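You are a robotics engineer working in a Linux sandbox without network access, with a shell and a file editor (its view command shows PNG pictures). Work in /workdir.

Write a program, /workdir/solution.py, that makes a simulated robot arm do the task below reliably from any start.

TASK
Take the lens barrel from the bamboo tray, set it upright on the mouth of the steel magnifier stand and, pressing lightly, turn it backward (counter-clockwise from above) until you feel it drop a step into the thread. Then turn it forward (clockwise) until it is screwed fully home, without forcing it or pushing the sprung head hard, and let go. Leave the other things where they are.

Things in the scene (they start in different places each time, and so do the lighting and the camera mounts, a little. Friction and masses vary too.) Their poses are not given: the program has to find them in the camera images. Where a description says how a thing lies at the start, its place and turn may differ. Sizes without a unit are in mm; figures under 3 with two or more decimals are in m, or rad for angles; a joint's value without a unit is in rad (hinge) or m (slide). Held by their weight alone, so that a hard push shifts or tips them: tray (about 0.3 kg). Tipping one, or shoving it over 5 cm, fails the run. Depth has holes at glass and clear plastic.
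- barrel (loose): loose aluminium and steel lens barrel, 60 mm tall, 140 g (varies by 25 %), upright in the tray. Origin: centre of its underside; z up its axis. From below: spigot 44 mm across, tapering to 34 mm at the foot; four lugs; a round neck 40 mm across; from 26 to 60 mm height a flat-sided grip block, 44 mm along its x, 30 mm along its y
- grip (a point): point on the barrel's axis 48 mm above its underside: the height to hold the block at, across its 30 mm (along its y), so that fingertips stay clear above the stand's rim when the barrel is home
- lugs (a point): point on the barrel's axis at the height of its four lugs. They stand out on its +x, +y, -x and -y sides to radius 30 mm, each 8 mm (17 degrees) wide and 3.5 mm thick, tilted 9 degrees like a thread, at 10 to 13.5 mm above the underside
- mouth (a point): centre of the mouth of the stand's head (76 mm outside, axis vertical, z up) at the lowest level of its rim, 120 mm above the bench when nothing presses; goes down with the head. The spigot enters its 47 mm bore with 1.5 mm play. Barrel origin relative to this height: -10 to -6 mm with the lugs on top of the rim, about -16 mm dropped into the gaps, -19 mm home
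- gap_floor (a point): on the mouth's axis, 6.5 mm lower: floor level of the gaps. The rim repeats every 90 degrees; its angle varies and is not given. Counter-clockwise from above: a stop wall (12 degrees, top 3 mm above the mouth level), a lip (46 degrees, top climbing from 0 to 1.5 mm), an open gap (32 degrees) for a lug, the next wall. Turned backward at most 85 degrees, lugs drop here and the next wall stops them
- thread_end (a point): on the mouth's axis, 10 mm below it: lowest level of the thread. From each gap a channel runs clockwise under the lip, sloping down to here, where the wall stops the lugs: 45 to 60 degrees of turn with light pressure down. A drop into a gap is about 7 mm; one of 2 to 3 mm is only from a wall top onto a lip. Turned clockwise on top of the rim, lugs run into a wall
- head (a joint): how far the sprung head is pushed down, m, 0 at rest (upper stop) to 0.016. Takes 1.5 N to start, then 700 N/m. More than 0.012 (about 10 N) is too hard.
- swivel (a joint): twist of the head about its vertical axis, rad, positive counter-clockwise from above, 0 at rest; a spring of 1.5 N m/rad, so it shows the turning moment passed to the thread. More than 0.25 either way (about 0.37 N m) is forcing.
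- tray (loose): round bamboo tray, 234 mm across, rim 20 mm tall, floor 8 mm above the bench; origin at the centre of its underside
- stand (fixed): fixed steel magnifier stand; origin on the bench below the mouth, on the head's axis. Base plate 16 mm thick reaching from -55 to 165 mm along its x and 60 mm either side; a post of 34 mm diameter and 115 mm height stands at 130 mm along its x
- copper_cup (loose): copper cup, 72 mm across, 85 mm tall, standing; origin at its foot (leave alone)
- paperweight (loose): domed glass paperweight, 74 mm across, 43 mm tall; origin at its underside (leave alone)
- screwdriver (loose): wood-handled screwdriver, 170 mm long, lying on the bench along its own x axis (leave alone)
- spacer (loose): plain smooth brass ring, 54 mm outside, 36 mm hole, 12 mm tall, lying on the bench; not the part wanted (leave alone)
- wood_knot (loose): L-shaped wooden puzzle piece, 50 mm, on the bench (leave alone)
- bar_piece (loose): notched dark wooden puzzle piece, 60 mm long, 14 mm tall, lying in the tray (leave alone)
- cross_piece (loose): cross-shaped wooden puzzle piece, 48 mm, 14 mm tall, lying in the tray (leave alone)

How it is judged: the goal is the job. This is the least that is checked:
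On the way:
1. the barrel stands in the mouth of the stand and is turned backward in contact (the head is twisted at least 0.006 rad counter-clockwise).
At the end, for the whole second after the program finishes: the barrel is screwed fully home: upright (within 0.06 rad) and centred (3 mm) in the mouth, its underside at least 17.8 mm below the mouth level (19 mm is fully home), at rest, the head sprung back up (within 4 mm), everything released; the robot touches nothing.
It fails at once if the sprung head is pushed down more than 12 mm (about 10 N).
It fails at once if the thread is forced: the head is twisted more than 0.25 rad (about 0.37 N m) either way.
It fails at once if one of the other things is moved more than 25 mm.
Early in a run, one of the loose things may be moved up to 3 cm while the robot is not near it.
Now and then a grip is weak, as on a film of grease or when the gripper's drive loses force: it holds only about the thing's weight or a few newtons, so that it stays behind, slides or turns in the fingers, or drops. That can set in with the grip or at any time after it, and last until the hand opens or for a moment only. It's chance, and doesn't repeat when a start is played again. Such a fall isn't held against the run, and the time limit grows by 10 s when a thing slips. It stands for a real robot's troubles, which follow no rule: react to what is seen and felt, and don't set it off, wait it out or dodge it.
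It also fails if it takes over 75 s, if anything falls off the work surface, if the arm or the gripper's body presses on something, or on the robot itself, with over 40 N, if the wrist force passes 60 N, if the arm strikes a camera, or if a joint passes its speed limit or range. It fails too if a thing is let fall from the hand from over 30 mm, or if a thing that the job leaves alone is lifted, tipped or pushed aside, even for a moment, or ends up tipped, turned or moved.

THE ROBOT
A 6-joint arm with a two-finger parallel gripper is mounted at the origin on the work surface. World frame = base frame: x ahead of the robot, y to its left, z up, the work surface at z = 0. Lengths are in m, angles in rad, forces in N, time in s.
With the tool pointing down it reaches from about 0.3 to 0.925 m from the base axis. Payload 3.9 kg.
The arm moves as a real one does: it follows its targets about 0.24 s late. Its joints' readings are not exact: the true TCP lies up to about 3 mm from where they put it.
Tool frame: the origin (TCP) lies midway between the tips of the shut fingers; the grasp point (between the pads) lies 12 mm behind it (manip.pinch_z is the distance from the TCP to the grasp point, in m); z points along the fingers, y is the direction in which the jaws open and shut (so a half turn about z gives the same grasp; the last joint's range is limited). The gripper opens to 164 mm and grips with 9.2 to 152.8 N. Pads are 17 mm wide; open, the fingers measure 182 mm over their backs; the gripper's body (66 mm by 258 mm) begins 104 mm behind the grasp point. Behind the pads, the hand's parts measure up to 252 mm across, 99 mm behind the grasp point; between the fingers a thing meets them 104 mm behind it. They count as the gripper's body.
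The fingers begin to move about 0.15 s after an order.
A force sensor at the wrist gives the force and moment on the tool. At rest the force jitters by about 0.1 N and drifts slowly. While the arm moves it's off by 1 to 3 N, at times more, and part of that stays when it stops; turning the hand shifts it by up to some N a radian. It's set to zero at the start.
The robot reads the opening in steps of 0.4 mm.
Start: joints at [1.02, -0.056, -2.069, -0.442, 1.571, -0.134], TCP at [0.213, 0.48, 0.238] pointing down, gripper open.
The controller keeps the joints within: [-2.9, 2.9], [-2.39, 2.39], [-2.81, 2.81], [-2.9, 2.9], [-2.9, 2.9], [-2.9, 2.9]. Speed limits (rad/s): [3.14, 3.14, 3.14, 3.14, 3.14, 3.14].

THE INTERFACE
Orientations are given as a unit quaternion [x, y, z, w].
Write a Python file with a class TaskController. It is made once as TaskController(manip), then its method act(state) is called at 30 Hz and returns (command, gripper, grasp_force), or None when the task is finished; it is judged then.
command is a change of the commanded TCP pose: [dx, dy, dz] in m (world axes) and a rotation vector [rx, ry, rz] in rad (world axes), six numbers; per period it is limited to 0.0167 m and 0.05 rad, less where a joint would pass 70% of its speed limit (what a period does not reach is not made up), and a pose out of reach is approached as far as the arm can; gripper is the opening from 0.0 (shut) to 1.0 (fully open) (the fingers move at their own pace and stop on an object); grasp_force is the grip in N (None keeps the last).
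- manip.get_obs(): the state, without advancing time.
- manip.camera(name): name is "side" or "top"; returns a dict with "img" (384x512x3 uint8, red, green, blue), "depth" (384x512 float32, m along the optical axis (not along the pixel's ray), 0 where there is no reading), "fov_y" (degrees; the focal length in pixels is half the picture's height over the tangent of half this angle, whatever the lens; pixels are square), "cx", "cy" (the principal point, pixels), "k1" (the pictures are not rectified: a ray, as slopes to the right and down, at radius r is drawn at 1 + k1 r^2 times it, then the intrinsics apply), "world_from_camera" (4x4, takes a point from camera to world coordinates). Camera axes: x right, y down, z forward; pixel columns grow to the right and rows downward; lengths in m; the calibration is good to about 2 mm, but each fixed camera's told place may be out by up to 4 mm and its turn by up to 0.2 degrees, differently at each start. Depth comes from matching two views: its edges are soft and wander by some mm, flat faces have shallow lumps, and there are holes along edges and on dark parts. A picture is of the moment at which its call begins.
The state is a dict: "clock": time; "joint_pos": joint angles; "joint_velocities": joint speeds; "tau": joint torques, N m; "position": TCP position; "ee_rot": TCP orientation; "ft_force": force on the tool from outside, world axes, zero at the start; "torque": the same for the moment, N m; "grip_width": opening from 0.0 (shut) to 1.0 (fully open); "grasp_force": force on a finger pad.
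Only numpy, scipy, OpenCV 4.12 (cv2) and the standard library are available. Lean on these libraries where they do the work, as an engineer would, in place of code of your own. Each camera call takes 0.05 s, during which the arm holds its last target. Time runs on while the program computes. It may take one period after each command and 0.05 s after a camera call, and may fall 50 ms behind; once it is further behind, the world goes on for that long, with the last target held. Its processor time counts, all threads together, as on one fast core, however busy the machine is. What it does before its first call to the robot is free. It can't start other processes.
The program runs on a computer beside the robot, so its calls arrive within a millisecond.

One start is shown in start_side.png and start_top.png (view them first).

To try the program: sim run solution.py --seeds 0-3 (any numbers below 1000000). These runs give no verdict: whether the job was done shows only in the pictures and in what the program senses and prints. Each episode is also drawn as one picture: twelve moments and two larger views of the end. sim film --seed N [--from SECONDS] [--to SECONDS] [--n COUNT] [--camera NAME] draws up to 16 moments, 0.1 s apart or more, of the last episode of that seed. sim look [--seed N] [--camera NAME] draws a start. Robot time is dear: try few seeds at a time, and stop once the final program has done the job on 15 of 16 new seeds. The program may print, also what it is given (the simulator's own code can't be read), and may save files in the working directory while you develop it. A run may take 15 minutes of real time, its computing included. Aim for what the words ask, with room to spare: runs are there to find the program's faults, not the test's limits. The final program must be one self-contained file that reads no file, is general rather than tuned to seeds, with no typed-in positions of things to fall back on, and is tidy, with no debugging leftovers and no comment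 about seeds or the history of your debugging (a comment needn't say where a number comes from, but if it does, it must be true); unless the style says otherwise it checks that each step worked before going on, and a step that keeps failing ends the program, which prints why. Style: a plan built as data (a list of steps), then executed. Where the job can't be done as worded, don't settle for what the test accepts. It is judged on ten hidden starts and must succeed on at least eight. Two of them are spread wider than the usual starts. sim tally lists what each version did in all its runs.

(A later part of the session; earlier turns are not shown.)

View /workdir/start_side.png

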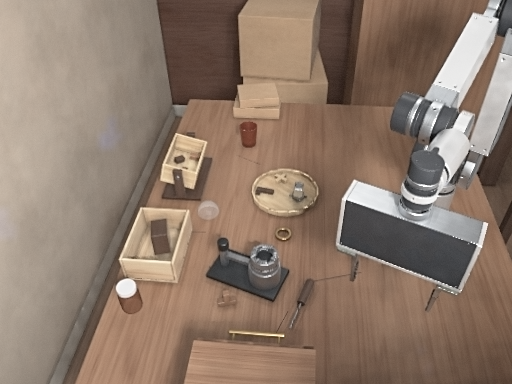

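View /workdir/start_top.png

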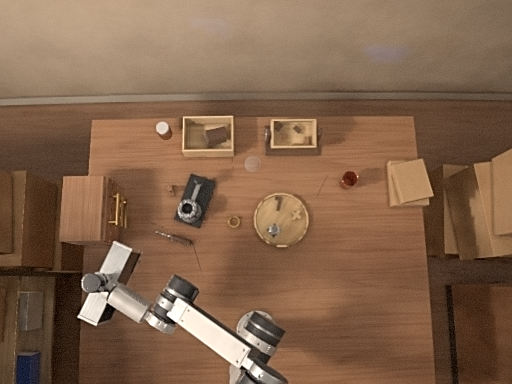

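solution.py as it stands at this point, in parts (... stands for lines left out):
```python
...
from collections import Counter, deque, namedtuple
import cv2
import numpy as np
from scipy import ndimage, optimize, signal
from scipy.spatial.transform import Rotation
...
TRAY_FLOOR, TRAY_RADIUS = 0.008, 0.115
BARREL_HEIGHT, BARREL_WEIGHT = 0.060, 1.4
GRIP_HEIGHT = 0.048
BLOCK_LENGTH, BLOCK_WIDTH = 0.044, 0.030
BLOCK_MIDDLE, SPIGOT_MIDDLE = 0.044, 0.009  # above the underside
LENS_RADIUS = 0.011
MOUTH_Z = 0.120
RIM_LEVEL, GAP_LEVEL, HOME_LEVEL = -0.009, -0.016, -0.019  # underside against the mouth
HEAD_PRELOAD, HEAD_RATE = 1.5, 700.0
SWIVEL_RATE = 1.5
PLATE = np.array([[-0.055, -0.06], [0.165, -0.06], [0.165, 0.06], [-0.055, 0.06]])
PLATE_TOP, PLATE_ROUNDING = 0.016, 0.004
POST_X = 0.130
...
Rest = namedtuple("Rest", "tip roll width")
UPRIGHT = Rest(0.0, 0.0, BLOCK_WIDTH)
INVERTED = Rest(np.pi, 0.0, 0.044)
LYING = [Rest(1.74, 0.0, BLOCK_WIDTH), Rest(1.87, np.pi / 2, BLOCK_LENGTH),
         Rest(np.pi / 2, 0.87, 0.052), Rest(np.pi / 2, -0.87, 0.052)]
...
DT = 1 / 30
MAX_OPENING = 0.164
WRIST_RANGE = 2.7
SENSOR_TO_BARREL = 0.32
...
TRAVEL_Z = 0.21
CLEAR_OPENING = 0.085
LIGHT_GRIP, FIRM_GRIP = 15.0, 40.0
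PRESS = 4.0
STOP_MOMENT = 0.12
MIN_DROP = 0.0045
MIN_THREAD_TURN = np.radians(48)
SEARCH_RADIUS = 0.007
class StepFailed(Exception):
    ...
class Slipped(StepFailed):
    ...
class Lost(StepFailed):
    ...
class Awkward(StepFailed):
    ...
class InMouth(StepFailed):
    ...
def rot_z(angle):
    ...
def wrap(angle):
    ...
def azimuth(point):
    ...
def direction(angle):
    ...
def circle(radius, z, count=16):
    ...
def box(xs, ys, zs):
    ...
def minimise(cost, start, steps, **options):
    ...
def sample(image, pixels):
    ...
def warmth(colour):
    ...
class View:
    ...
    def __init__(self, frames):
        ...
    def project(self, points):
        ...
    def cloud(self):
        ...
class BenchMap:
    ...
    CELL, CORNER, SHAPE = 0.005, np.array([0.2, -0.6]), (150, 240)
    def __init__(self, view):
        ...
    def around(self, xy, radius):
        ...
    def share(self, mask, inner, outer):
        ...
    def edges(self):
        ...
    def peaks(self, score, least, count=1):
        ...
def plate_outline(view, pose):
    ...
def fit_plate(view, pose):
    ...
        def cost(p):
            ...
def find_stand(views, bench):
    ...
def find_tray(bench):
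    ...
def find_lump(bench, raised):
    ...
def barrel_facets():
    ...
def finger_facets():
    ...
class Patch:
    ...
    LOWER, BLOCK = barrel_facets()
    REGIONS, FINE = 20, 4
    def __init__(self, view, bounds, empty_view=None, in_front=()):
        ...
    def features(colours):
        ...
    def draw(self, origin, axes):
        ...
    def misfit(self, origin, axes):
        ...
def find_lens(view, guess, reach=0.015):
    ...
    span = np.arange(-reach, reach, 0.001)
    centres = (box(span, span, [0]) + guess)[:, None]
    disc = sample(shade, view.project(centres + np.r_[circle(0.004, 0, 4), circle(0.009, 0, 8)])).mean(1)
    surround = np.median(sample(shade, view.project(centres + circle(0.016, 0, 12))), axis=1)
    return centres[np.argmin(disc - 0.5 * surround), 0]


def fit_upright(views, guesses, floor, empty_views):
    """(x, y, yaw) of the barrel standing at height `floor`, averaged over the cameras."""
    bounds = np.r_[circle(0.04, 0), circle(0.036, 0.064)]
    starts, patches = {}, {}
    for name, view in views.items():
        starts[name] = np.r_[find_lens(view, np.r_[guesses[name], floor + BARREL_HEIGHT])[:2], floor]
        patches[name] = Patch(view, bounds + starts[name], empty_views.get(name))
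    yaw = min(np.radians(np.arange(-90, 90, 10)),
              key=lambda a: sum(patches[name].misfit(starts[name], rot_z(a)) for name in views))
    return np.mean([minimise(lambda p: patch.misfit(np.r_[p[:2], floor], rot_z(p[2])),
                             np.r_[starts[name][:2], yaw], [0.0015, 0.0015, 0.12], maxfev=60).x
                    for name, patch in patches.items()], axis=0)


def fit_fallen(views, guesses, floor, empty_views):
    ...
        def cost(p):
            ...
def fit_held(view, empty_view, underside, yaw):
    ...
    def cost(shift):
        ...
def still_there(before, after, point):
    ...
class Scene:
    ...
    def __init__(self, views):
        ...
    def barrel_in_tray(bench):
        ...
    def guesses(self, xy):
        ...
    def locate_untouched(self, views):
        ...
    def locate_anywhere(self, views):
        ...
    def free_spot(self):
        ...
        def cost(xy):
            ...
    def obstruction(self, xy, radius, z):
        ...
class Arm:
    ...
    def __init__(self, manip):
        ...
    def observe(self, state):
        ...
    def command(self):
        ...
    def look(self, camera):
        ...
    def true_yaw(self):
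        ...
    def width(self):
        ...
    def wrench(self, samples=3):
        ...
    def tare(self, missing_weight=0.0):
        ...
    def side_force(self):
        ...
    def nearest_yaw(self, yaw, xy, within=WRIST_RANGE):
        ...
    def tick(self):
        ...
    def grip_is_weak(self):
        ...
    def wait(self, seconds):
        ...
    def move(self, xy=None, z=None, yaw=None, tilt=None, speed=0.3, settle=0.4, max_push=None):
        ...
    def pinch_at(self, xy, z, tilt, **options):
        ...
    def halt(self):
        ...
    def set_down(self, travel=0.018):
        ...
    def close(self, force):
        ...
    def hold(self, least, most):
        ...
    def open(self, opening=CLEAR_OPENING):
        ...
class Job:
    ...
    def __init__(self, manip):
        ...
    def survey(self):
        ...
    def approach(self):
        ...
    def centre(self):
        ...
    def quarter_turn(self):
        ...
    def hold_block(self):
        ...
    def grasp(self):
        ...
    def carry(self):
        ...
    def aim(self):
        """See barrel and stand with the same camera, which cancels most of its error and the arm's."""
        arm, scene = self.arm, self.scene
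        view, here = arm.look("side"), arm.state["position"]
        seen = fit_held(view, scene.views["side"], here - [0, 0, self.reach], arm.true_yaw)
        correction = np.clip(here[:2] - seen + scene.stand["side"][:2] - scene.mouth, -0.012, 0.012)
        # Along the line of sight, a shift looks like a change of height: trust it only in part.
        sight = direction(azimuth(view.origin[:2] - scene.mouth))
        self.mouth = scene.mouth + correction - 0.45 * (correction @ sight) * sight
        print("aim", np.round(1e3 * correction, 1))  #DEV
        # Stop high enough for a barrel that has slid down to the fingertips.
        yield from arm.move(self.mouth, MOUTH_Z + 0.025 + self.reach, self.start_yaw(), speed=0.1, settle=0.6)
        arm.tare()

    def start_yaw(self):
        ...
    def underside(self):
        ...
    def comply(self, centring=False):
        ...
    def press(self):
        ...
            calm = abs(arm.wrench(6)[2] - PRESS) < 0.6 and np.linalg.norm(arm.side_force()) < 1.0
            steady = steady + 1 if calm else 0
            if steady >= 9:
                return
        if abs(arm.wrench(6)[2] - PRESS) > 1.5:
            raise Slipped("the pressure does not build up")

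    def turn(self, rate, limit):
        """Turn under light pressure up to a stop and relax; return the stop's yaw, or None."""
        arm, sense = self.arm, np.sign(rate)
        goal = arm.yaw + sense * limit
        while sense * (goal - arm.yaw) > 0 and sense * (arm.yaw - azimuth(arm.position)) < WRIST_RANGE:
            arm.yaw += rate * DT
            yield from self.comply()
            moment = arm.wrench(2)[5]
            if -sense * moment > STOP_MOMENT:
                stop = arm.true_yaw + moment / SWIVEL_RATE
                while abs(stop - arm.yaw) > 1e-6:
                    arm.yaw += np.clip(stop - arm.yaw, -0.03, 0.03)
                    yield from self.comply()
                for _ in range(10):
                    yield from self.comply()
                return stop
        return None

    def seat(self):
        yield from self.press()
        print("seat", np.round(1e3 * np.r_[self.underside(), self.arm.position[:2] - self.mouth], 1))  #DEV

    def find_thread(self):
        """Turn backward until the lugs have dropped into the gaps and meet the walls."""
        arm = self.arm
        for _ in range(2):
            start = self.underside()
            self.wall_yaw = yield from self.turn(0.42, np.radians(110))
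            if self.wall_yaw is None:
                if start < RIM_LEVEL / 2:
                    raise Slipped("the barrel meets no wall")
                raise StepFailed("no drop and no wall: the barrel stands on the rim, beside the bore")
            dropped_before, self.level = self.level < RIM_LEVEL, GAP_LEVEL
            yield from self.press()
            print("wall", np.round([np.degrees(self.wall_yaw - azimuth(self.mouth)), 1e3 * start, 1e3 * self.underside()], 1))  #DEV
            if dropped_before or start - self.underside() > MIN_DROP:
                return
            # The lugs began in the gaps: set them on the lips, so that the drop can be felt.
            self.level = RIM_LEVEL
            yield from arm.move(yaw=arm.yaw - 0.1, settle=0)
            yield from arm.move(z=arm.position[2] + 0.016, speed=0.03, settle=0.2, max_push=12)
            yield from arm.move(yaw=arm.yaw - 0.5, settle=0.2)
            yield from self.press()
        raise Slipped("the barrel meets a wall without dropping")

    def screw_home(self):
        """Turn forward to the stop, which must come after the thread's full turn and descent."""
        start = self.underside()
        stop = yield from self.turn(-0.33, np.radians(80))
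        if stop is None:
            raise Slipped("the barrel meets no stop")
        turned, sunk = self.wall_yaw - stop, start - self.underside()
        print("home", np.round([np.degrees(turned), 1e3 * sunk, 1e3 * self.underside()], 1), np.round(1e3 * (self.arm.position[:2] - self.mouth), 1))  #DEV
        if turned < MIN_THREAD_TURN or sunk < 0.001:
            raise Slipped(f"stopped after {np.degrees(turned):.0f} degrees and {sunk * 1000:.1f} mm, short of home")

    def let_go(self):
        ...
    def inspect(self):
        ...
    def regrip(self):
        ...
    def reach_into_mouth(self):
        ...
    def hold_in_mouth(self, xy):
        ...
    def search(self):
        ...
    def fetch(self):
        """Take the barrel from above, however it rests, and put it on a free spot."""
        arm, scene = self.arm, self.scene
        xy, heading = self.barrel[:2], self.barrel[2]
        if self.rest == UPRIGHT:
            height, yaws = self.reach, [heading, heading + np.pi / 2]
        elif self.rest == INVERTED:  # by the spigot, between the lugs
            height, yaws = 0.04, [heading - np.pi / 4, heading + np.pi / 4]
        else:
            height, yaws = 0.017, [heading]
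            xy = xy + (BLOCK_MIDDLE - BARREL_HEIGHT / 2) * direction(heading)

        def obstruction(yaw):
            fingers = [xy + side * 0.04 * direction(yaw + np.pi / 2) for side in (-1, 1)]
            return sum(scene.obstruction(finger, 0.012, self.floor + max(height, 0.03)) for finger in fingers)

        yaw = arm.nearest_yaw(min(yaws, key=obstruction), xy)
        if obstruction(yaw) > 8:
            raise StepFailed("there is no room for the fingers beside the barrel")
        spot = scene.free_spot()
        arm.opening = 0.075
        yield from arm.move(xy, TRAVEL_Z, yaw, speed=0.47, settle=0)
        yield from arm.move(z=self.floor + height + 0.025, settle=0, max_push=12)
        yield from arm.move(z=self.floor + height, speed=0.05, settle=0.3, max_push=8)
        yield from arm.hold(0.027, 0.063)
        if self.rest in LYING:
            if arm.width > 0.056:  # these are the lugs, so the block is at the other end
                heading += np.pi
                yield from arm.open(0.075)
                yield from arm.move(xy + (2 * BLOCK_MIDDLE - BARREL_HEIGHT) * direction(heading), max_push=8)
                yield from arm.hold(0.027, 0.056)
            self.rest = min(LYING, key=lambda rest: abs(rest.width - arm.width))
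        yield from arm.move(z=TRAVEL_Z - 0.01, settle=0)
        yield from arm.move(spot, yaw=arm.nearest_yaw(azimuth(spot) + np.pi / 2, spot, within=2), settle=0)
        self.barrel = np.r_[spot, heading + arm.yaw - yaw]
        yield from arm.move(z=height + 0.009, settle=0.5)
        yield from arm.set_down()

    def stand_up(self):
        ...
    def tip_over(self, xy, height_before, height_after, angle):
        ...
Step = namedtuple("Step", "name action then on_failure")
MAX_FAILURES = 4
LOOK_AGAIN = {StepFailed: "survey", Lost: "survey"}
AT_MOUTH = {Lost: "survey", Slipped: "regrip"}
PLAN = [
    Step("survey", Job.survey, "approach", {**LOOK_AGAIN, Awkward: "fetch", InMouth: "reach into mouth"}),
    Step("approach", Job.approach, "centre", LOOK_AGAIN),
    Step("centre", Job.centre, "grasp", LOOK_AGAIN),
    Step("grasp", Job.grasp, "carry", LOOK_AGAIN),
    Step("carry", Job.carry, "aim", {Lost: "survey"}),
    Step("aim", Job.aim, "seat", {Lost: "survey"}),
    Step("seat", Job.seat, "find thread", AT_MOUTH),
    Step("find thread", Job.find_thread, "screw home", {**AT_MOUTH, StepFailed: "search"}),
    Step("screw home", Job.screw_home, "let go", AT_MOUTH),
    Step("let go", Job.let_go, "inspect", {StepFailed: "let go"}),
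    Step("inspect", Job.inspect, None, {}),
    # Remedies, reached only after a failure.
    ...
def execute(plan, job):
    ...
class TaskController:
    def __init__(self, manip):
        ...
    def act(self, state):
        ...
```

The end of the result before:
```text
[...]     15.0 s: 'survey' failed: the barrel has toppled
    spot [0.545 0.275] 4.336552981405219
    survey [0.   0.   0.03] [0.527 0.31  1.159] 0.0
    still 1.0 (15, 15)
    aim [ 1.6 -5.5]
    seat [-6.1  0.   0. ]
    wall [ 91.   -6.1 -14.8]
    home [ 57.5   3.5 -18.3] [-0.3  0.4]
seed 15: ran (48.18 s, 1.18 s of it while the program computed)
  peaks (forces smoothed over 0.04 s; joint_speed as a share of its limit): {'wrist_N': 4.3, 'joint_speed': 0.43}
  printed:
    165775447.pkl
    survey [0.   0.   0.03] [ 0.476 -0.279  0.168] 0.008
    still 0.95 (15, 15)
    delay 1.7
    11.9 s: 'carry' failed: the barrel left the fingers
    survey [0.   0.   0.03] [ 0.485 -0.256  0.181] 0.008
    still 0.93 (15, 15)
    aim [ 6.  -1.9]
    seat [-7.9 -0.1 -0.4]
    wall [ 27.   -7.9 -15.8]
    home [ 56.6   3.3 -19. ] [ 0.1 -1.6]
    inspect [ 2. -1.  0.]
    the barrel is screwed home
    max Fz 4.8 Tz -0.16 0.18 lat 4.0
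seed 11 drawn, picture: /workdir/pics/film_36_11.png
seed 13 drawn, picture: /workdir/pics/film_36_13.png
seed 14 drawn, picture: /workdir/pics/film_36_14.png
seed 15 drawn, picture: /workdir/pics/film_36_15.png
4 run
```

```bash
cd /workdir; ls data/log_*; i=$(ls data/log_* | grep -n 168495529 | cut -d: -f1); python3 plot.py $((i-1)) 26 45; python3 vd.py 'data/log_*126450779*' | head -2; sim film --seed 14 --from 15 --to 47 --n 16;  python3 - <<'E'
import pickle,glob
L,_=pickle.load(open(glob.glob('data/log_*213128901*')[0],'rb'))
print([(b['tag'],round(b['clock'],1)) for a,b in zip(L,L[1:]) if a['tag']!=b['tag']])
import numpy as np; q=np.array([l['joint_pos'] for l in L]); print(q.min(0),q.max(0))
E
```

View /workdir/plot.png

View /workdir/pics/film_36_13.png

```text
data/log_1799215240126450779.pkl
data/log_1799215240165775447.pkl
data/log_1799215240168495529.pkl
data/log_1799215240213128901.pkl
spot [ 0.42 -0.3 ] 3.1012474299140784
450779.pkl 2 [0.537 0.042 3.662] 0.0 1.32s [(2, 0, 209), (2, 86, 44), (3, 156, 40), (3, 161, 36), (4, 176, 34), (0, 239, 33)] [ 0.42 -0.3 ] 
picture: /workdir/pics/part_1_14.png
[('centre', 4.4), ('grasp', 5.6), ('carry', 8.3), ('survey', 10.7), ('fetch', 15.0), ('stand up', 26.5), ('survey', 41.7), ('approach', 44.7), ('centre', 50.0), ('grasp', 51.2), ('carry', 53.9), ('aim', 58.6), ('seat', 61.5), ('find thread', 65.6), ('screw home', 70.7)]
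[-0.49451104 -0.17937101 -2.51977888 -1.20890502  0.80963138 -2.15504206] [ 1.0199322   0.68095417 -1.90312574 -0.44135461  2.28882314  1.15672193]
```

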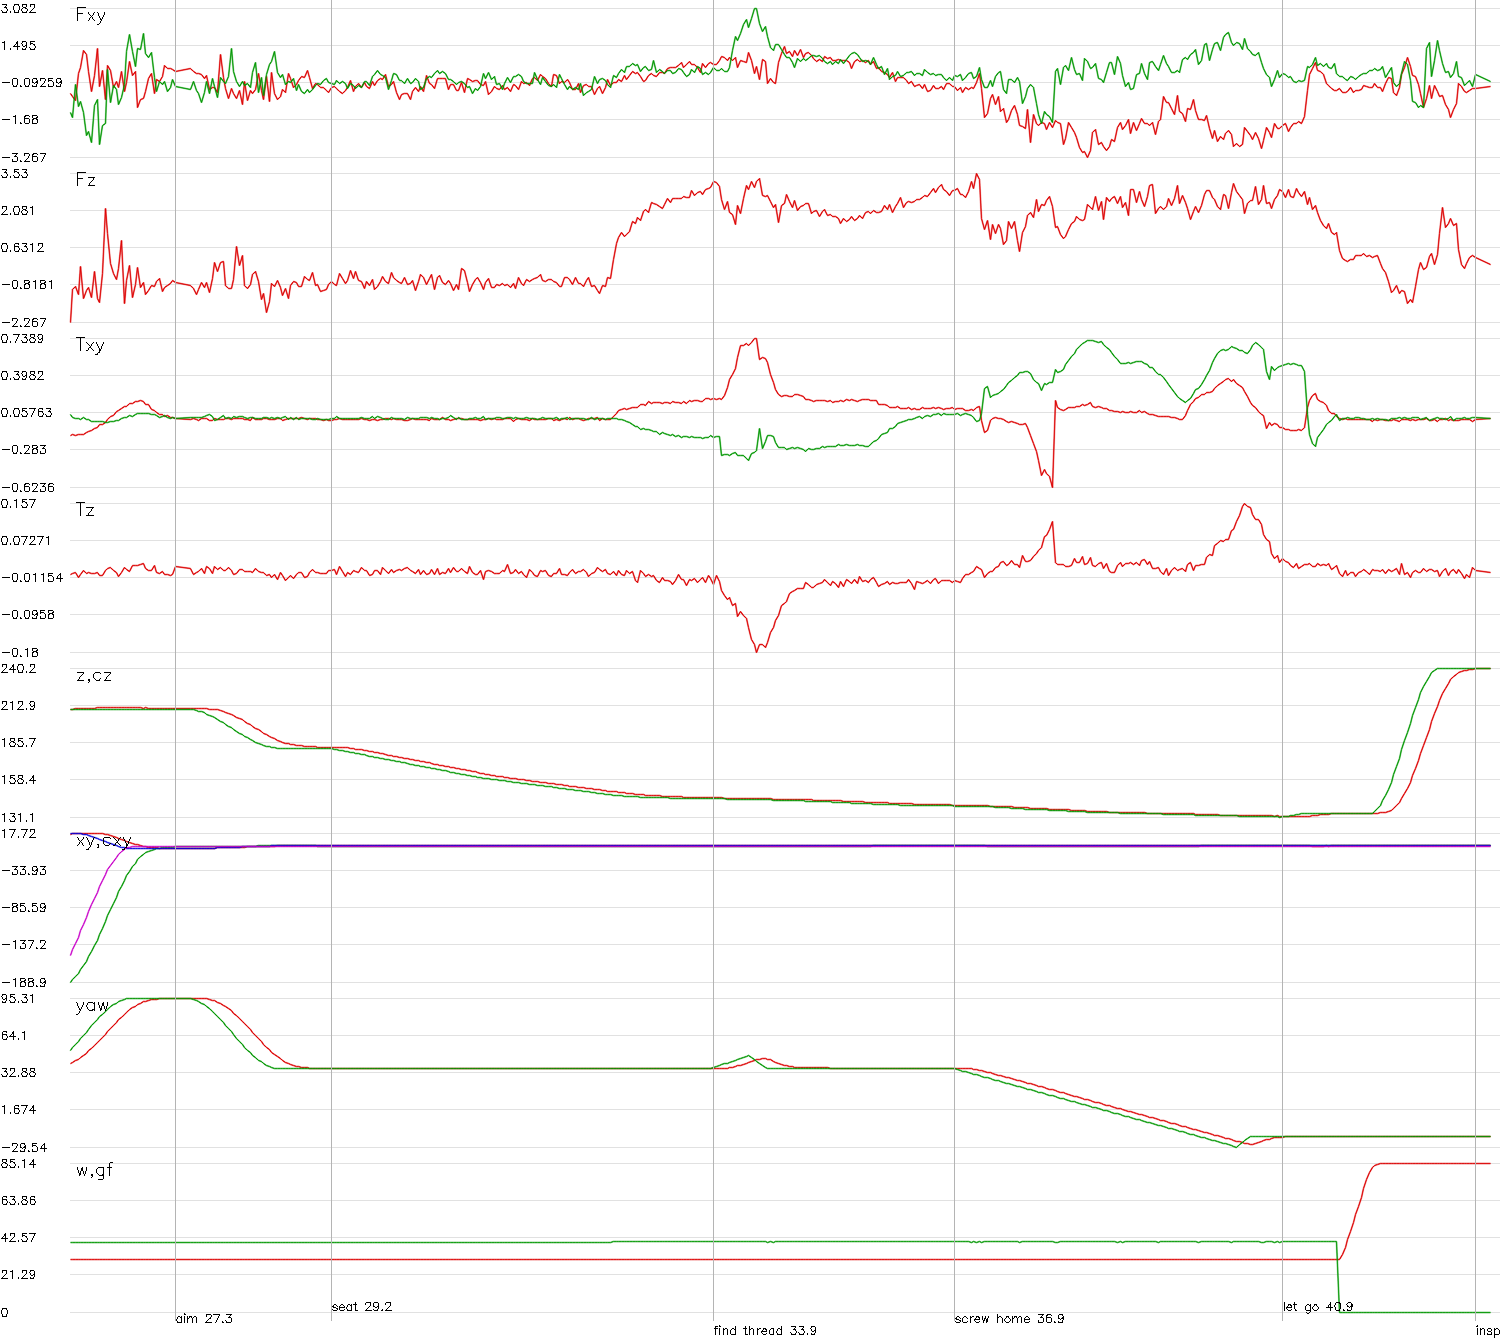

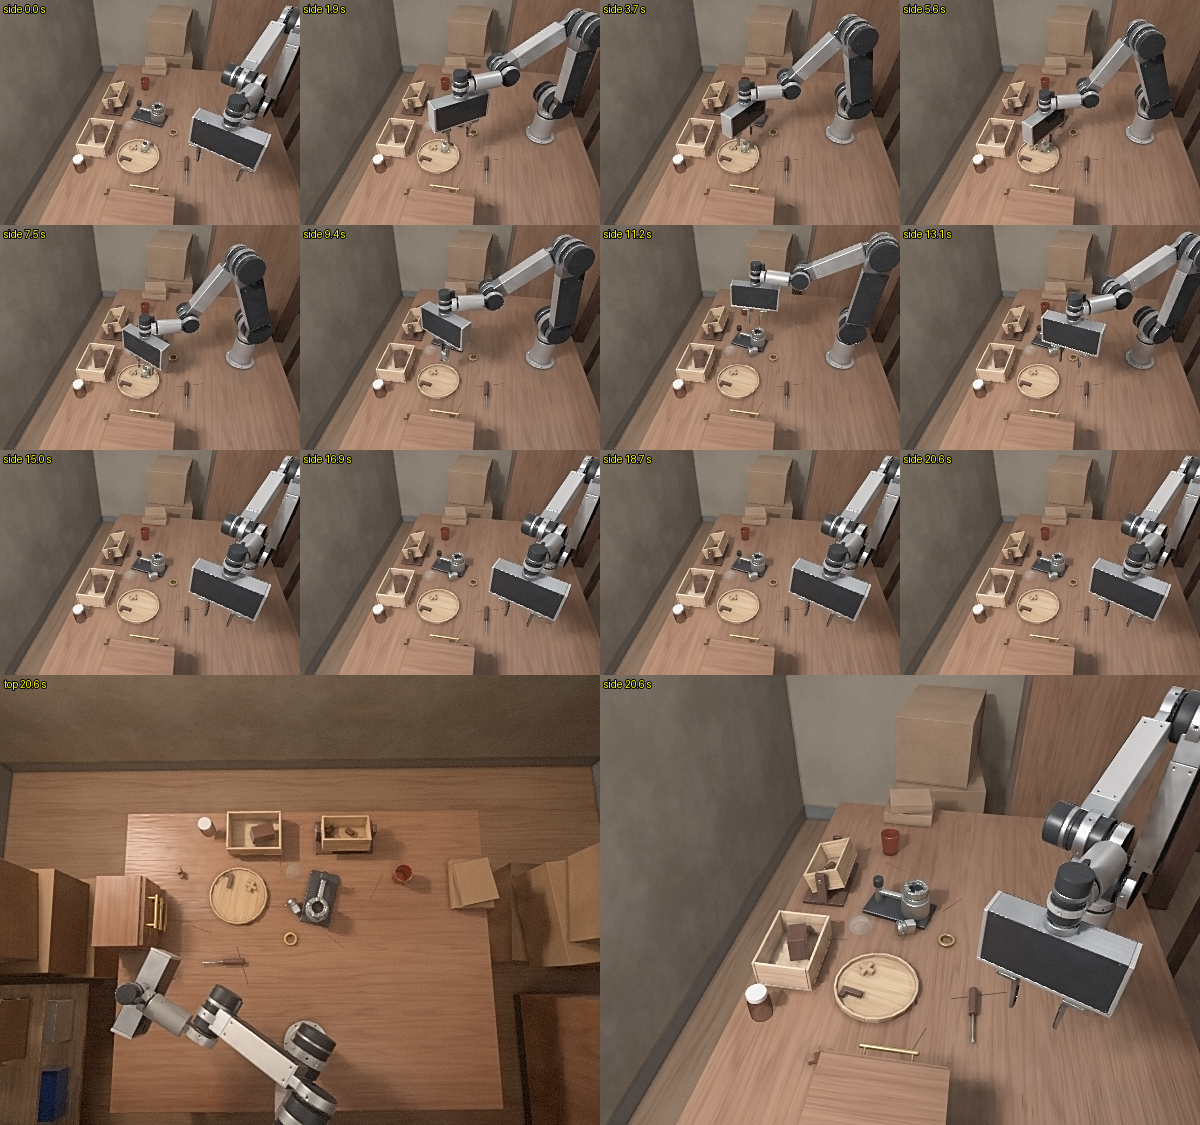

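```bash
cd /workdir; python3 - <<'E'
s=open('solution.py').read()
s=s.replace('''    def turn(self, rate, limit):
        """Turn under light pressure up to a stop and relax; return the stop's yaw, or None."""''','''    def turn(self, rate, limit, back_off=0.0):
        """Turn under light pressure up to a stop and ease off it; return the stop's yaw, or None."""''')
s=s.replace('''                while abs(stop - arm.yaw) > 1e-6:
                    arm.yaw += np.clip(stop - arm.yaw, -0.03, 0.03)
''','''                eased = stop - sense * back_off
                while abs(eased - arm.yaw) > 1e-6:
                    arm.yaw += np.clip(eased - arm.yaw, -0.03, 0.03)
''')
s=s.replace("self.turn(0.42, np.radians(110))","self.turn(0.42, np.radians(110), back_off=0.09)")
s=s.replace('''            yield from arm.move(yaw=arm.yaw - 0.1, settle=0)
''','')
s=s.replace('''        if turned < MIN_THREAD_TURN or sunk < 0.001:
            raise Slipped(f"stopped after {np.degrees(turned):.0f} degrees and {sunk * 1000:.1f} mm, short of home")''','''        if turned < MIN_THREAD_TURN or not 0.0005 < sunk < 0.007:
            raise Slipped(f"a stop after {np.degrees(turned):.0f} degrees and {sunk * 1000:.1f} mm is not home")''')
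a=s.index("        def obstruction(yaw):"); b=s.index("        yield from arm.hold(0.027, 0.063)")
s=s[:a]+'''        def obstruction(option):
            yaw, opening = option
            fingers = [xy + side * (opening / 2 + 0.004) * direction(yaw + np.pi / 2) for side in (-1, 1)]
            return sum(scene.obstruction(finger, 0.012, self.floor + max(height, 0.03)) for finger in fingers)

        options = [(yaw, 0.075) for yaw in yaws] + [(yaws[0], self.rest.width + 0.018)]
        yaw, arm.opening = best = min(options, key=obstruction)
        if obstruction(best) > 14:
            raise StepFailed("there is no room for the fingers beside the barrel")
        spot = scene.free_spot()
        yield from arm.move(xy, TRAVEL_Z, arm.nearest_yaw(yaw, xy), speed=0.47, settle=0)
        slow_from = MOUTH_Z + 0.01 if obstruction(best) > 3 else self.floor + height + 0.025
        yield from arm.move(z=slow_from, settle=0.2, max_push=12)
        yield from arm.move(z=self.floor + height, speed=0.04, settle=0.3, max_push=6)
'''+s[b:]
s=s.replace("height, yaws = 0.017, [heading]","height, yaws = 0.019, [heading]")
s=s.replace('''        yield from arm.move(z=TRAVEL_Z - 0.01, settle=0)
''','''        heading -= arm.yaw
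        yield from arm.move(z=TRAVEL_Z - 0.01, settle=0)
''').replace("heading + arm.yaw - yaw]","heading + arm.yaw]")
open('solution.py','w').write(s)
E
cat > sliptail.py <<'E'

Job.step=''
_TC2=TaskController
class TaskController(_TC2):
    t0=None; on=False; done=False; mode=None; n=0
    def act(s,st):
        j=s.job
        if s.mode is None and j.barrel is not None: s.mode=MODE(j); print('mode',s.mode)
        if s.mode:
            step,delay,kind=s.mode
            if j.step==step and s.t0 is None: s.t0=st['clock']
            if s.t0 and not s.done and st['clock']>s.t0+delay: s.on=True
            if s.on and kind=='grease': st=dict(st,grasp_force=40.,grip_width=max(.03/.164,st['grip_width']-.001/.164))
        r=super().act(st)
        if s.on and r is not None:
            s.n+=1
            if r[1]>0 or (kind=='drop' and s.n>12) or (kind=='behind' and s.n>35): s.on=False; s.done=True
            else: r=(r[0],(.036 if kind=='drop' else .0308)/.164,r[2])
        return r
E
mv data/log_* data/old/
run(){ cat solution.py devtail.py sliptail.py > slip$1.py; echo "def MODE(j): return $2" >> slip$1.py; sim run slip$1.py --seeds $1 | grep -v -e still -e drawn -e '^1 run'; }
run 20 "('screw home',1.5,'weak')"; run 21 "('find thread',0.2,'grease')"; run 22 "('seat',0.1,'drop')"; run 23 "('carry',0.0,'behind')"; run 13 "('carry',1.7,'drop')"
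```

```text
seed 20: ran (36.51 s, 0.16 s of it while the program computed)
  peaks (forces smoothed over 0.04 s; joint_speed as a share of its limit): {'wrist_N': 5.39, 'joint_speed': 0.43}
  printed:
    827177149.pkl
    survey [0.   0.   0.03] [ 0.444  0.062 -1.338] 0.008
    mode ('screw home', 1.5, 'weak')
    aim [ 0.5 -0. ]
    seat [-3.5 -0.4  3.9]
    wall [-31.   -3.5 -11.6]
    22.7 s: 'screw home' failed: the grip has lost its force
    seat [-15.4  -0.6   4.3]
    wall [-29.6 -15.4 -13.5]
    home [ 55.2   3.1 -16.6] [-1.1  5.1]
    inspect [ 1. -1.  0.]
    the barrel is screwed home
    max Fz 5.5 Tz -0.19 0.14 lat 4.5
seed 21: ran (36.2 s, 0.15 s of it while the program computed)
  peaks (forces smoothed over 0.04 s; joint_speed as a share of its limit): {'wrist_N': 4.55, 'joint_speed': 0.43}
  printed:
    219807845.pkl
    survey [0.   0.   0.03] [ 0.491 -0.038  1.31 ] 0.008
    mode ('find thread', 0.2, 'grease')
    aim [ 1.6 -4.4]
    seat [-8.7  0.  -0.1]
    23.7 s: 'find thread' failed: the barrel slides up between the fingers
    seat [-15.2   0.2  -0.3]
    wall [ 52.9 -15.2 -15.1]
    home [ 55.5   3.4 -18.5] [ 0.5 -1. ]
    inspect [2. 2. 0.]
    the barrel is screwed home
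    max Fz 4.8 Tz -0.18 0.15 lat 3.7
seed 22: ran (36.86 s, 0.24 s of it while the program computed)
  peaks (forces smoothed over 0.04 s; joint_speed as a share of its limit): {'wrist_N': 4.64, 'joint_speed': 0.59}
  printed:
    629560739.pkl
    survey [0.   0.   0.03] [0.406 0.205 0.931] 0.008
    mode ('seat', 0.1, 'drop')
    aim [ 2.4 -2.1]
    15.6 s: 'seat' failed: the barrel left the fingers
    survey [0.   0.   0.03] [ 0.556 -0.13  -0.09 ] 0.111
    19.8 s: 'survey' failed: the barrel stands in the mouth
    seat [-8.5  0.   0. ]
    wall [ 40.5  -8.5 -15.9]
    home [ 54.7   3.5 -19.4] [ 0.8 -0.5]
    inspect [-1.  2.  0.]
    the barrel is screwed home
    max Fz 4.6 Tz -0.17 0.17 lat 4.2
seed 23: ran (44.87 s, 1.0 s of it while the program computed)
  peaks (forces smoothed over 0.04 s; joint_speed as a share of its limit): {'wrist_N': 4.06, 'joint_speed': 0.43}
  printed:
    856525047.pkl
    survey [0.   0.   0.03] [ 0.568 -0.054  1.331] 0.008
    mode ('carry', 0.0, 'behind')
    10.2 s: 'carry' failed: the barrel left the fingers
    survey [0.   0.   0.03] [ 0.566 -0.055  1.416] 0.008
    aim [2.2 0.5]
    seat [-5.4  0.5  1.2]
    wall [ 80.4  -5.4 -14.8]
    home [ 53.6   3.1 -17.9] [0.8 2. ]
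    inspect [ 1. -1.  0.]
    the barrel is screwed home
    max Fz 4.7 Tz -0.16 0.14 lat 3.8
seed 13: ran (72.0 s, 2.23 s of it while the program computed)
  peaks (forces smoothed over 0.04 s; joint_speed as a share of its limit): {'wrist_N': 10.15, 'joint_speed': 0.58}
  printed:
    699454037.pkl
    survey [0.   0.   0.03] [0.554 0.227 1.014] 0.008
    mode ('carry', 1.7, 'drop')
    10.7 s: 'carry' failed: the barrel left the fingers
    survey [1.74 0.   0.03] [0.536 0.038 3.482] 0.0
    14.1 s: 'survey' failed: the barrel has toppled
    spot [ 0.42 -0.3 ] 3.1012474299140784
    survey [0.   0.   0.03] [ 0.417 -0.302  0.97 ] 0.0
    aim [ 1.4 -1.7]
    seat [-4.6 -0.  -0. ]
    wall [ -5.8  -4.6 -11.5]
    home [ 57.3   3.6 -15.2] [ 0.1 -0.1]
    inspect [-1. -2.  0.]
    the barrel is screwed home
    max Fz 5.1 Tz -0.18 0.16 lat 2.0
```

```bash
cd /workdir; python3 - <<'E'
s=open('solution.py').read()
s=s.replace('''            if dropped_before or start - self.underside() > MIN_DROP:
                return
''','''            self.mouth, drop = arm.position[:2], start - self.underside()
            if drop > MIN_DROP:
                print(f"dropped {drop * 1000:.1f} mm into the thread")
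                return
            if dropped_before:
                return
''')
s=s.replace('''is not home")
''','''is not home")
        print(f"stopped after {np.degrees(turned):.0f} degrees forward and {sunk * 1000:.1f} mm down")
''')
s=s.replace('''        yield from arm.move(self.mouth, MOUTH_Z + 0.025 + self.reach, self.start_yaw(), speed=0.1, settle=0.6)
        arm.tare()
''','''        yield from arm.move(self.mouth, MOUTH_Z + 0.025 + self.reach, self.start_yaw(), speed=0.1, settle=0.6)
        arm.tare()
        self.level = RIM_LEVEL
''')
s=s.replace('''    def seat(self):
        yield from self.press()
        print("seat", np.round(1e3 * np.r_[self.underside(), self.arm.position[:2] - self.mouth], 1))  #DEV

''','').replace("Job.seat,","Job.press,")
s=s.replace("def fit_upright(views, guesses, floor, empty_views):","def fit_upright(views, guesses, floor, empty_views):")
open('src_dev.py','w').write(s)
open('solution.py','w').write(''.join(l for l in s.splitlines(True) if '#DEV' not in l))
E
grep -n -i -e DEV -e seed solution.py; awk 'length>120' solution.py; wc -l solution.py; sim run solution.py --seeds 100-107 | grep -v drawn
```

```text
1036 solution.py
seed 100: ran (31.91 s, 0.19 s of it while the program computed)
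  peaks (forces smoothed over 0.04 s; joint_speed as a share of its limit): {'wrist_N': 4.95, 'joint_speed': 0.43}
  printed:
    dropped 9.3 mm into the thread
    stopped after 56 degrees forward and 2.5 mm down
    the barrel is screwed home
seed 101: ran (34.31 s, 0.19 s of it while the program computed)
  peaks (forces smoothed over 0.04 s; joint_speed as a share of its limit): {'wrist_N': 4.44, 'joint_speed': 0.43}
  printed:
    dropped 7.5 mm into the thread
    stopped after 55 degrees forward and 3.0 mm down
    the barrel is screwed home
seed 102: ran (31.31 s, 0.23 s of it while the program computed)
  peaks (forces smoothed over 0.04 s; joint_speed as a share of its limit): {'wrist_N': 4.37, 'joint_speed': 0.43}
  printed:
    dropped 9.0 mm into the thread
    stopped after 56 degrees forward and 3.0 mm down
    the barrel is screwed home
seed 103: ran (32.64 s, 0.16 s of it while the program computed)
  peaks (forces smoothed over 0.04 s; joint_speed as a share of its limit): {'wrist_N': 4.24, 'joint_speed': 0.44}
  printed:
    dropped 9.0 mm into the thread
    stopped after 56 degrees forward and 3.4 mm down
    the barrel is screwed home
seed 104: ran (28.96 s, 0.17 s of it while the program computed)
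  peaks (forces smoothed over 0.04 s; joint_speed as a share of its limit): {'wrist_N': 3.28, 'joint_speed': 0.43}
  printed:
    dropped 7.7 mm into the thread
    stopped after 57 degrees forward and 2.8 mm down
    the barrel is screwed home
seed 105: ran (32.33 s, 0.15 s of it while the program computed)
  peaks (forces smoothed over 0.04 s; joint_speed as a share of its limit): {'wrist_N': 3.75, 'joint_speed': 0.43}
  printed:
    dropped 6.8 mm into the thread
    stopped after 57 degrees forward and 3.1 mm down
    the barrel is screwed home
seed 106: ran (28.29 s, 0.17 s of it while the program computed)
  peaks (forces smoothed over 0.04 s; joint_speed as a share of its limit): {'wrist_N': 4.27, 'joint_speed': 0.43}
  printed:
    dropped 7.9 mm into the thread
    stopped after 56 degrees forward and 2.6 mm down
    the barrel is screwed home
seed 107: ran (30.23 s, 0.22 s of it while the program computed)
  peaks (forces smoothed over 0.04 s; joint_speed as a share of its limit): {'wrist_N': 4.73, 'joint_speed': 0.43}
  printed:
    dropped 7.9 mm into the thread
    stopped after 58 degrees forward and 3.0 mm down
    the barrel is screwed home
8 run
```

```bash
cd /workdir; sim run solution.py --seeds 108-115 | grep -v drawn; grep -n -E "^(def|class) |^    def " solution.py | awk '{print $2,$3}' | sort | uniq -d; python3 - <<'E'
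import cv2,glob,numpy as np
T=[]
for s in range(100,116):
    im=cv2.imread(sorted(glob.glob(f'pics/film_*_{s}.png'))[-1]); T.append(cv2.resize(im[675+40:675+380,600+40:600+440],None,fx=1.2,fy=1.2,interpolation=cv2.INTER_CUBIC))
cv2.imwrite('z.png',np.vstack([np.hstack(T[i*4:i*4+4]) for i in range(4)]))
E
```

View /workdir/z.png

```text
seed 108: ran (29.55 s, 0.17 s of it while the program computed)
  peaks (forces smoothed over 0.04 s; joint_speed as a share of its limit): {'wrist_N': 4.38, 'joint_speed': 0.43}
  printed:
    dropped 7.8 mm into the thread
    stopped after 56 degrees forward and 3.2 mm down
    the barrel is screwed home
seed 109: ran (28.27 s, 0.22 s of it while the program computed)
  peaks (forces smoothed over 0.04 s; joint_speed as a share of its limit): {'wrist_N': 3.82, 'joint_speed': 0.43}
  printed:
    dropped 7.5 mm into the thread
    stopped after 57 degrees forward and 3.0 mm down
    the barrel is screwed home
seed 110: ran (32.21 s, 0.19 s of it while the program computed)
  peaks (forces smoothed over 0.04 s; joint_speed as a share of its limit): {'wrist_N': 4.95, 'joint_speed': 0.49}
  printed:
    dropped 9.1 mm into the thread
    stopped after 56 degrees forward and 3.1 mm down
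    the barrel is screwed home
seed 111: ran (31.8 s, 0.18 s of it while the program computed)
  peaks (forces smoothed over 0.04 s; joint_speed as a share of its limit): {'wrist_N': 4.1, 'joint_speed': 0.43}
  printed:
    dropped 7.6 mm into the thread
    stopped after 56 degrees forward and 3.1 mm down
    the barrel is screwed home
seed 112: ran (30.79 s, 0.17 s of it while the program computed)
  peaks (forces smoothed over 0.04 s; joint_speed as a share of its limit): {'wrist_N': 4.05, 'joint_speed': 0.47}
  printed:
    dropped 6.8 mm into the thread
    stopped after 54 degrees forward and 3.3 mm down
    the barrel is screwed home
seed 113: ran (28.7 s, 0.15 s of it while the program computed)
  peaks (forces smoothed over 0.04 s; joint_speed as a share of its limit): {'wrist_N': 3.92, 'joint_speed': 0.58}
  printed:
    dropped 9.1 mm into the thread
    stopped after 55 degrees forward and 3.2 mm down
    the barrel is screwed home
seed 114: ran (29.73 s, 0.18 s of it while the program computed)
  peaks (forces smoothed over 0.04 s; joint_speed as a share of its limit): {'wrist_N': 4.05, 'joint_speed': 0.45}
  printed:
    dropped 8.0 mm into the thread
    stopped after 55 degrees forward and 3.0 mm down
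    the barrel is screwed home
seed 115: ran (29.86 s, 0.17 s of it while the program computed)
  peaks (forces smoothed over 0.04 s; joint_speed as a share of its limit): {'wrist_N': 3.84, 'joint_speed': 0.54}
  printed:
    dropped 7.7 mm into the thread
    stopped after 56 degrees forward and 3.1 mm down
    the barrel is screwed home
8 run
def __init__(self,
```

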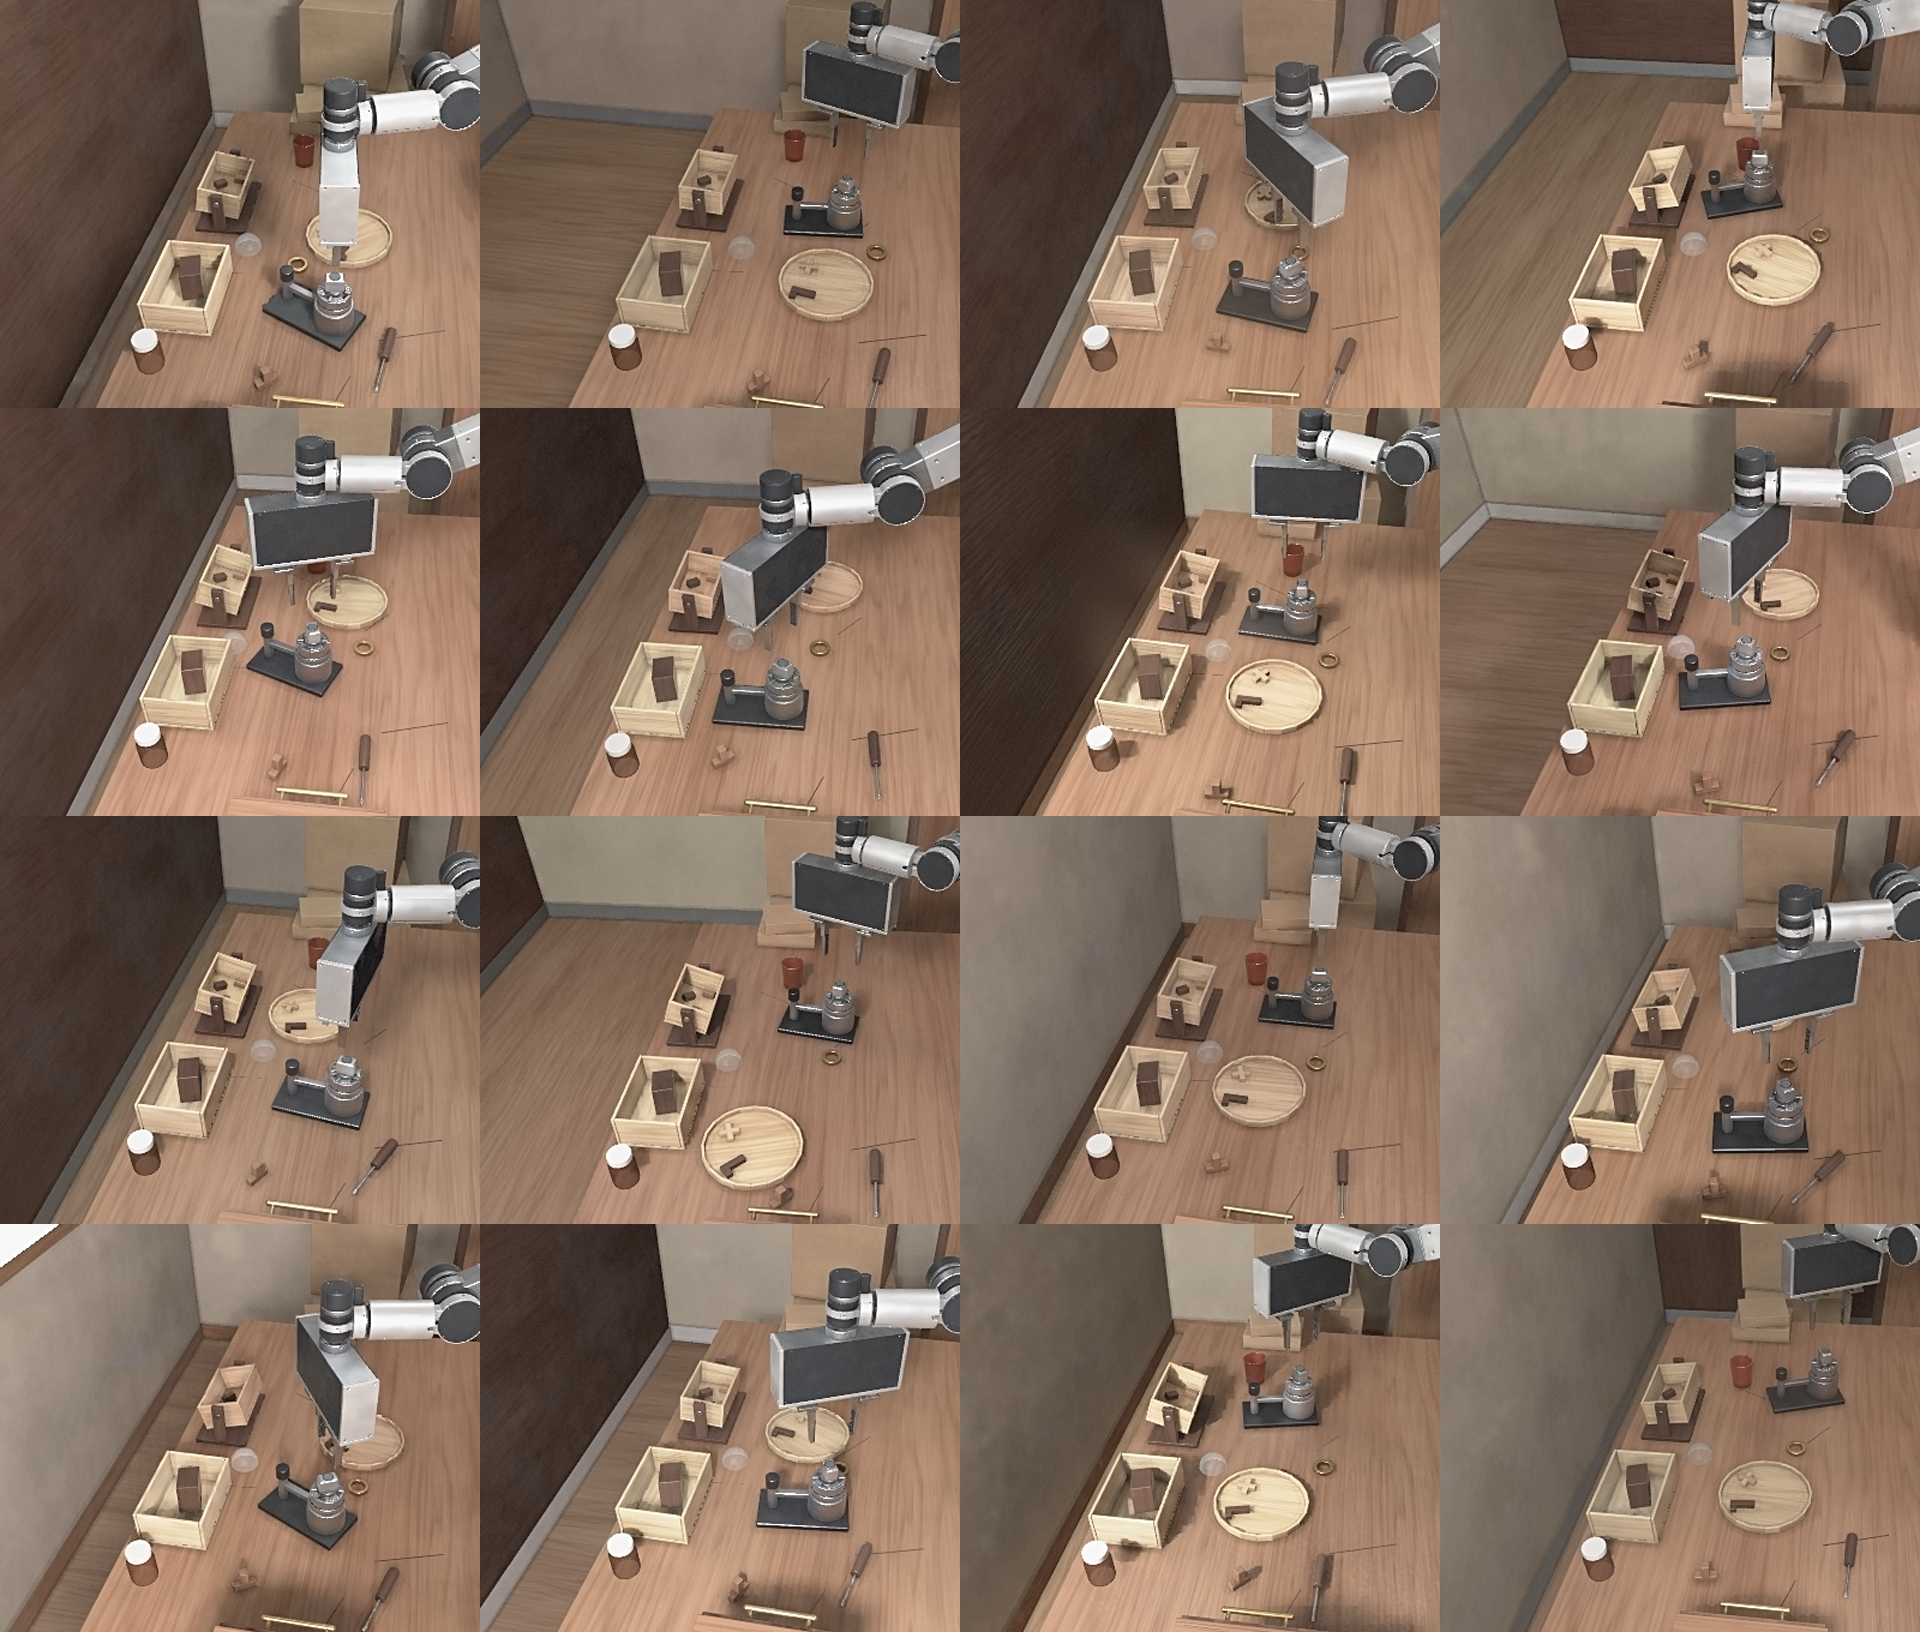

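```bash
cd /workdir; cat src_dev.py devtail.py > gap.py; cat >> gap.py <<'E'
Job.start_yaw=lambda s: azimuth(s.mouth)+np.radians(80.4-90-6)
_sv=Job.survey
def sv(j):
    first=j.views is None
    yield from _sv(j)
    if first:   # pretend the barrel stood 2 cm away at the first look
        v=j.views['side']; p=np.r_[j.barrel[:2],.04]; d=np.round(v.project(p+[.02,0,0])-v.project(p)).astype(int)
        import copy; w=copy.copy(v); w.image=np.roll(v.image,(d[1],d[0]),(0,1)); j.views=dict(j.views,side=w); j.barrel=j.barrel+[.02,0,0]
PLAN[0]=PLAN[0]._replace(action=sv)
E
sim run gap.py --seeds 23; sim tally; python3 -m pyflakes solution.py 2>&1 | head; sed -n '/^# ----.* plan/,$p' solution.py
```

```text
seed 23: ran (42.42 s, 0.22 s of it while the program computed)
  peaks (forces smoothed over 0.04 s; joint_speed as a share of its limit): {'wrist_N': 4.28, 'joint_speed': 0.43}
  printed:
    089588344.pkl
    survey [0.   0.   0.03] [ 0.568 -0.054  1.331] 0.008
    still 1.0 (21, 15)
    3.2 s: 'approach' failed: the barrel has been moved
    survey [0.   0.   0.03] [ 0.568 -0.054  1.325] 0.008
    still 1.0 (15, 15)
    aim [2.4 0.2]
    wall [ -9.9 -15.4 -15.7]
    wall [-10.1  -8.2 -15.3]
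    dropped 7.0 mm into the thread
    home [ 56.9   2.9 -18.2] [-0.  0.]
    stopped after 57 degrees forward and 2.9 mm down
    inspect [2. 0. 0.]
    the barrel is screwed home
    max Fz 5.3 Tz -0.19 0.18 lat 4.0
seed 23 drawn, picture: /workdir/pics/film_58_23.png
1 run
versions 1-2: 11 runs
version 3, dev.py: 3 runs, on seeds 0,2-3; peak wrist force 4 N, highest fall 0 mm, largest shift of a thing to be left alone 0 mm
version 4, dev.py: 6 runs, on seeds 4-9; peak wrist force 62 N, highest fall 0 mm, largest shift of a thing to be left alone 0 mm
version 5, drop.py: 6 runs, on seeds 10-15; peak wrist force 0 N, highest fall 0 mm, largest shift of a thing to be left alone 0 mm
version 6, drop.py: 6 runs, on seeds 10-15; peak wrist force 3 N, highest fall 148 mm, largest shift of a thing to be left alone 34 mm
version 7, drop.py: 4 runs, on seeds 11,13-15; peak wrist force 8 N, highest fall 140 mm, largest shift of a thing to be left alone 1 mm
version 8, slip20.py: 1 runs, on seeds 20; peak wrist force 5 N, highest fall 0 mm, largest shift of a thing to be left alone 0 mm
version 9, slip21.py: 1 runs, on seeds 21; peak wrist force 4 N, highest fall 0 mm, largest shift of a thing to be left alone 0 mm
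version 10, slip22.py: 1 runs, on seeds 22; peak wrist force 5 N, highest fall 15 mm, largest shift of a thing to be left alone 0 mm
version 11, slip23.py: 1 runs, on seeds 23; peak wrist force 4 N, highest fall 0 mm, largest shift of a thing to be left alone 0 mm
version 12, slip13.py: 1 runs, on seeds 13; peak wrist force 10 N, highest fall 119 mm, largest shift of a thing to be left alone 0 mm
version 13, solution.py as it stands: 16 runs, on seeds 100-115; peak wrist force 5 N, highest fall 0 mm, largest shift of a thing to be left alone 0 mm
version 14, gap.py: 1 runs, on seeds 23; peak wrist force 4 N, highest fall 0 mm, largest shift of a thing to be left alone 0 mm
# -------------------------------------------------------------------- plan

# A step: its name, its action, the next step if it works (None ends the job), and the
# step to resume at for each kind of failure (any other kind ends the program).
Step = namedtuple("Step", "name action then on_failure")
MAX_FAILURES = 4
LOOK_AGAIN = {StepFailed: "survey", Lost: "survey"}
AT_MOUTH = {Lost: "survey", Slipped: "regrip"}

PLAN = [
    Step("survey", Job.survey, "approach", {**LOOK_AGAIN, Awkward: "fetch", InMouth: "reach into mouth"}),
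    Step("approach", Job.approach, "centre", LOOK_AGAIN),
    Step("centre", Job.centre, "grasp", LOOK_AGAIN),
    Step("grasp", Job.grasp, "carry", LOOK_AGAIN),
    Step("carry", Job.carry, "aim", {Lost: "survey"}),
    Step("aim", Job.aim, "seat", {Lost: "survey"}),
    Step("seat", Job.press, "find thread", AT_MOUTH),
    Step("find thread", Job.find_thread, "screw home", {**AT_MOUTH, StepFailed: "search"}),
    Step("screw home", Job.screw_home, "let go", AT_MOUTH),
    Step("let go", Job.let_go, "inspect", {StepFailed: "let go"}),
    Step("inspect", Job.inspect, None, {}),
    # Remedies, reached only after a failure.
    Step("regrip", Job.regrip, "seat", LOOK_AGAIN),
    Step("reach into mouth", Job.reach_into_mouth, "seat", LOOK_AGAIN),
    Step("search", Job.search, "find thread", AT_MOUTH),
    Step("fetch", Job.fetch, "stand up", LOOK_AGAIN),
    Step("stand up", Job.stand_up, "survey", LOOK_AGAIN),
]


def execute(plan, job):
    steps, failures = {step.name: step for step in plan}, Counter()
    name = plan[0].name
    while name is not None:
        step = steps[name]
        try:
            yield from step.action(job)
            name = step.then
        except StepFailed as failure:
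            print(f"{job.arm.state['clock']:.1f} s: '{name}' failed: {failure}")
            failures[name] += 1
            if type(failure) not in step.on_failure or failures[name] >= MAX_FAILURES:
                print(f"giving up at '{name}'")
                return
            name = step.on_failure[type(failure)]
    print("the barrel is screwed home")


class TaskController:
    def __init__(self, manip):
        self.job = Job(manip)
        self.run = execute(PLAN, self.job)

    def act(self, state):
        self.job.arm.observe(state)
        try:
            next(self.run)
        except StopIteration:
            return None
        return self.job.arm.command()
```

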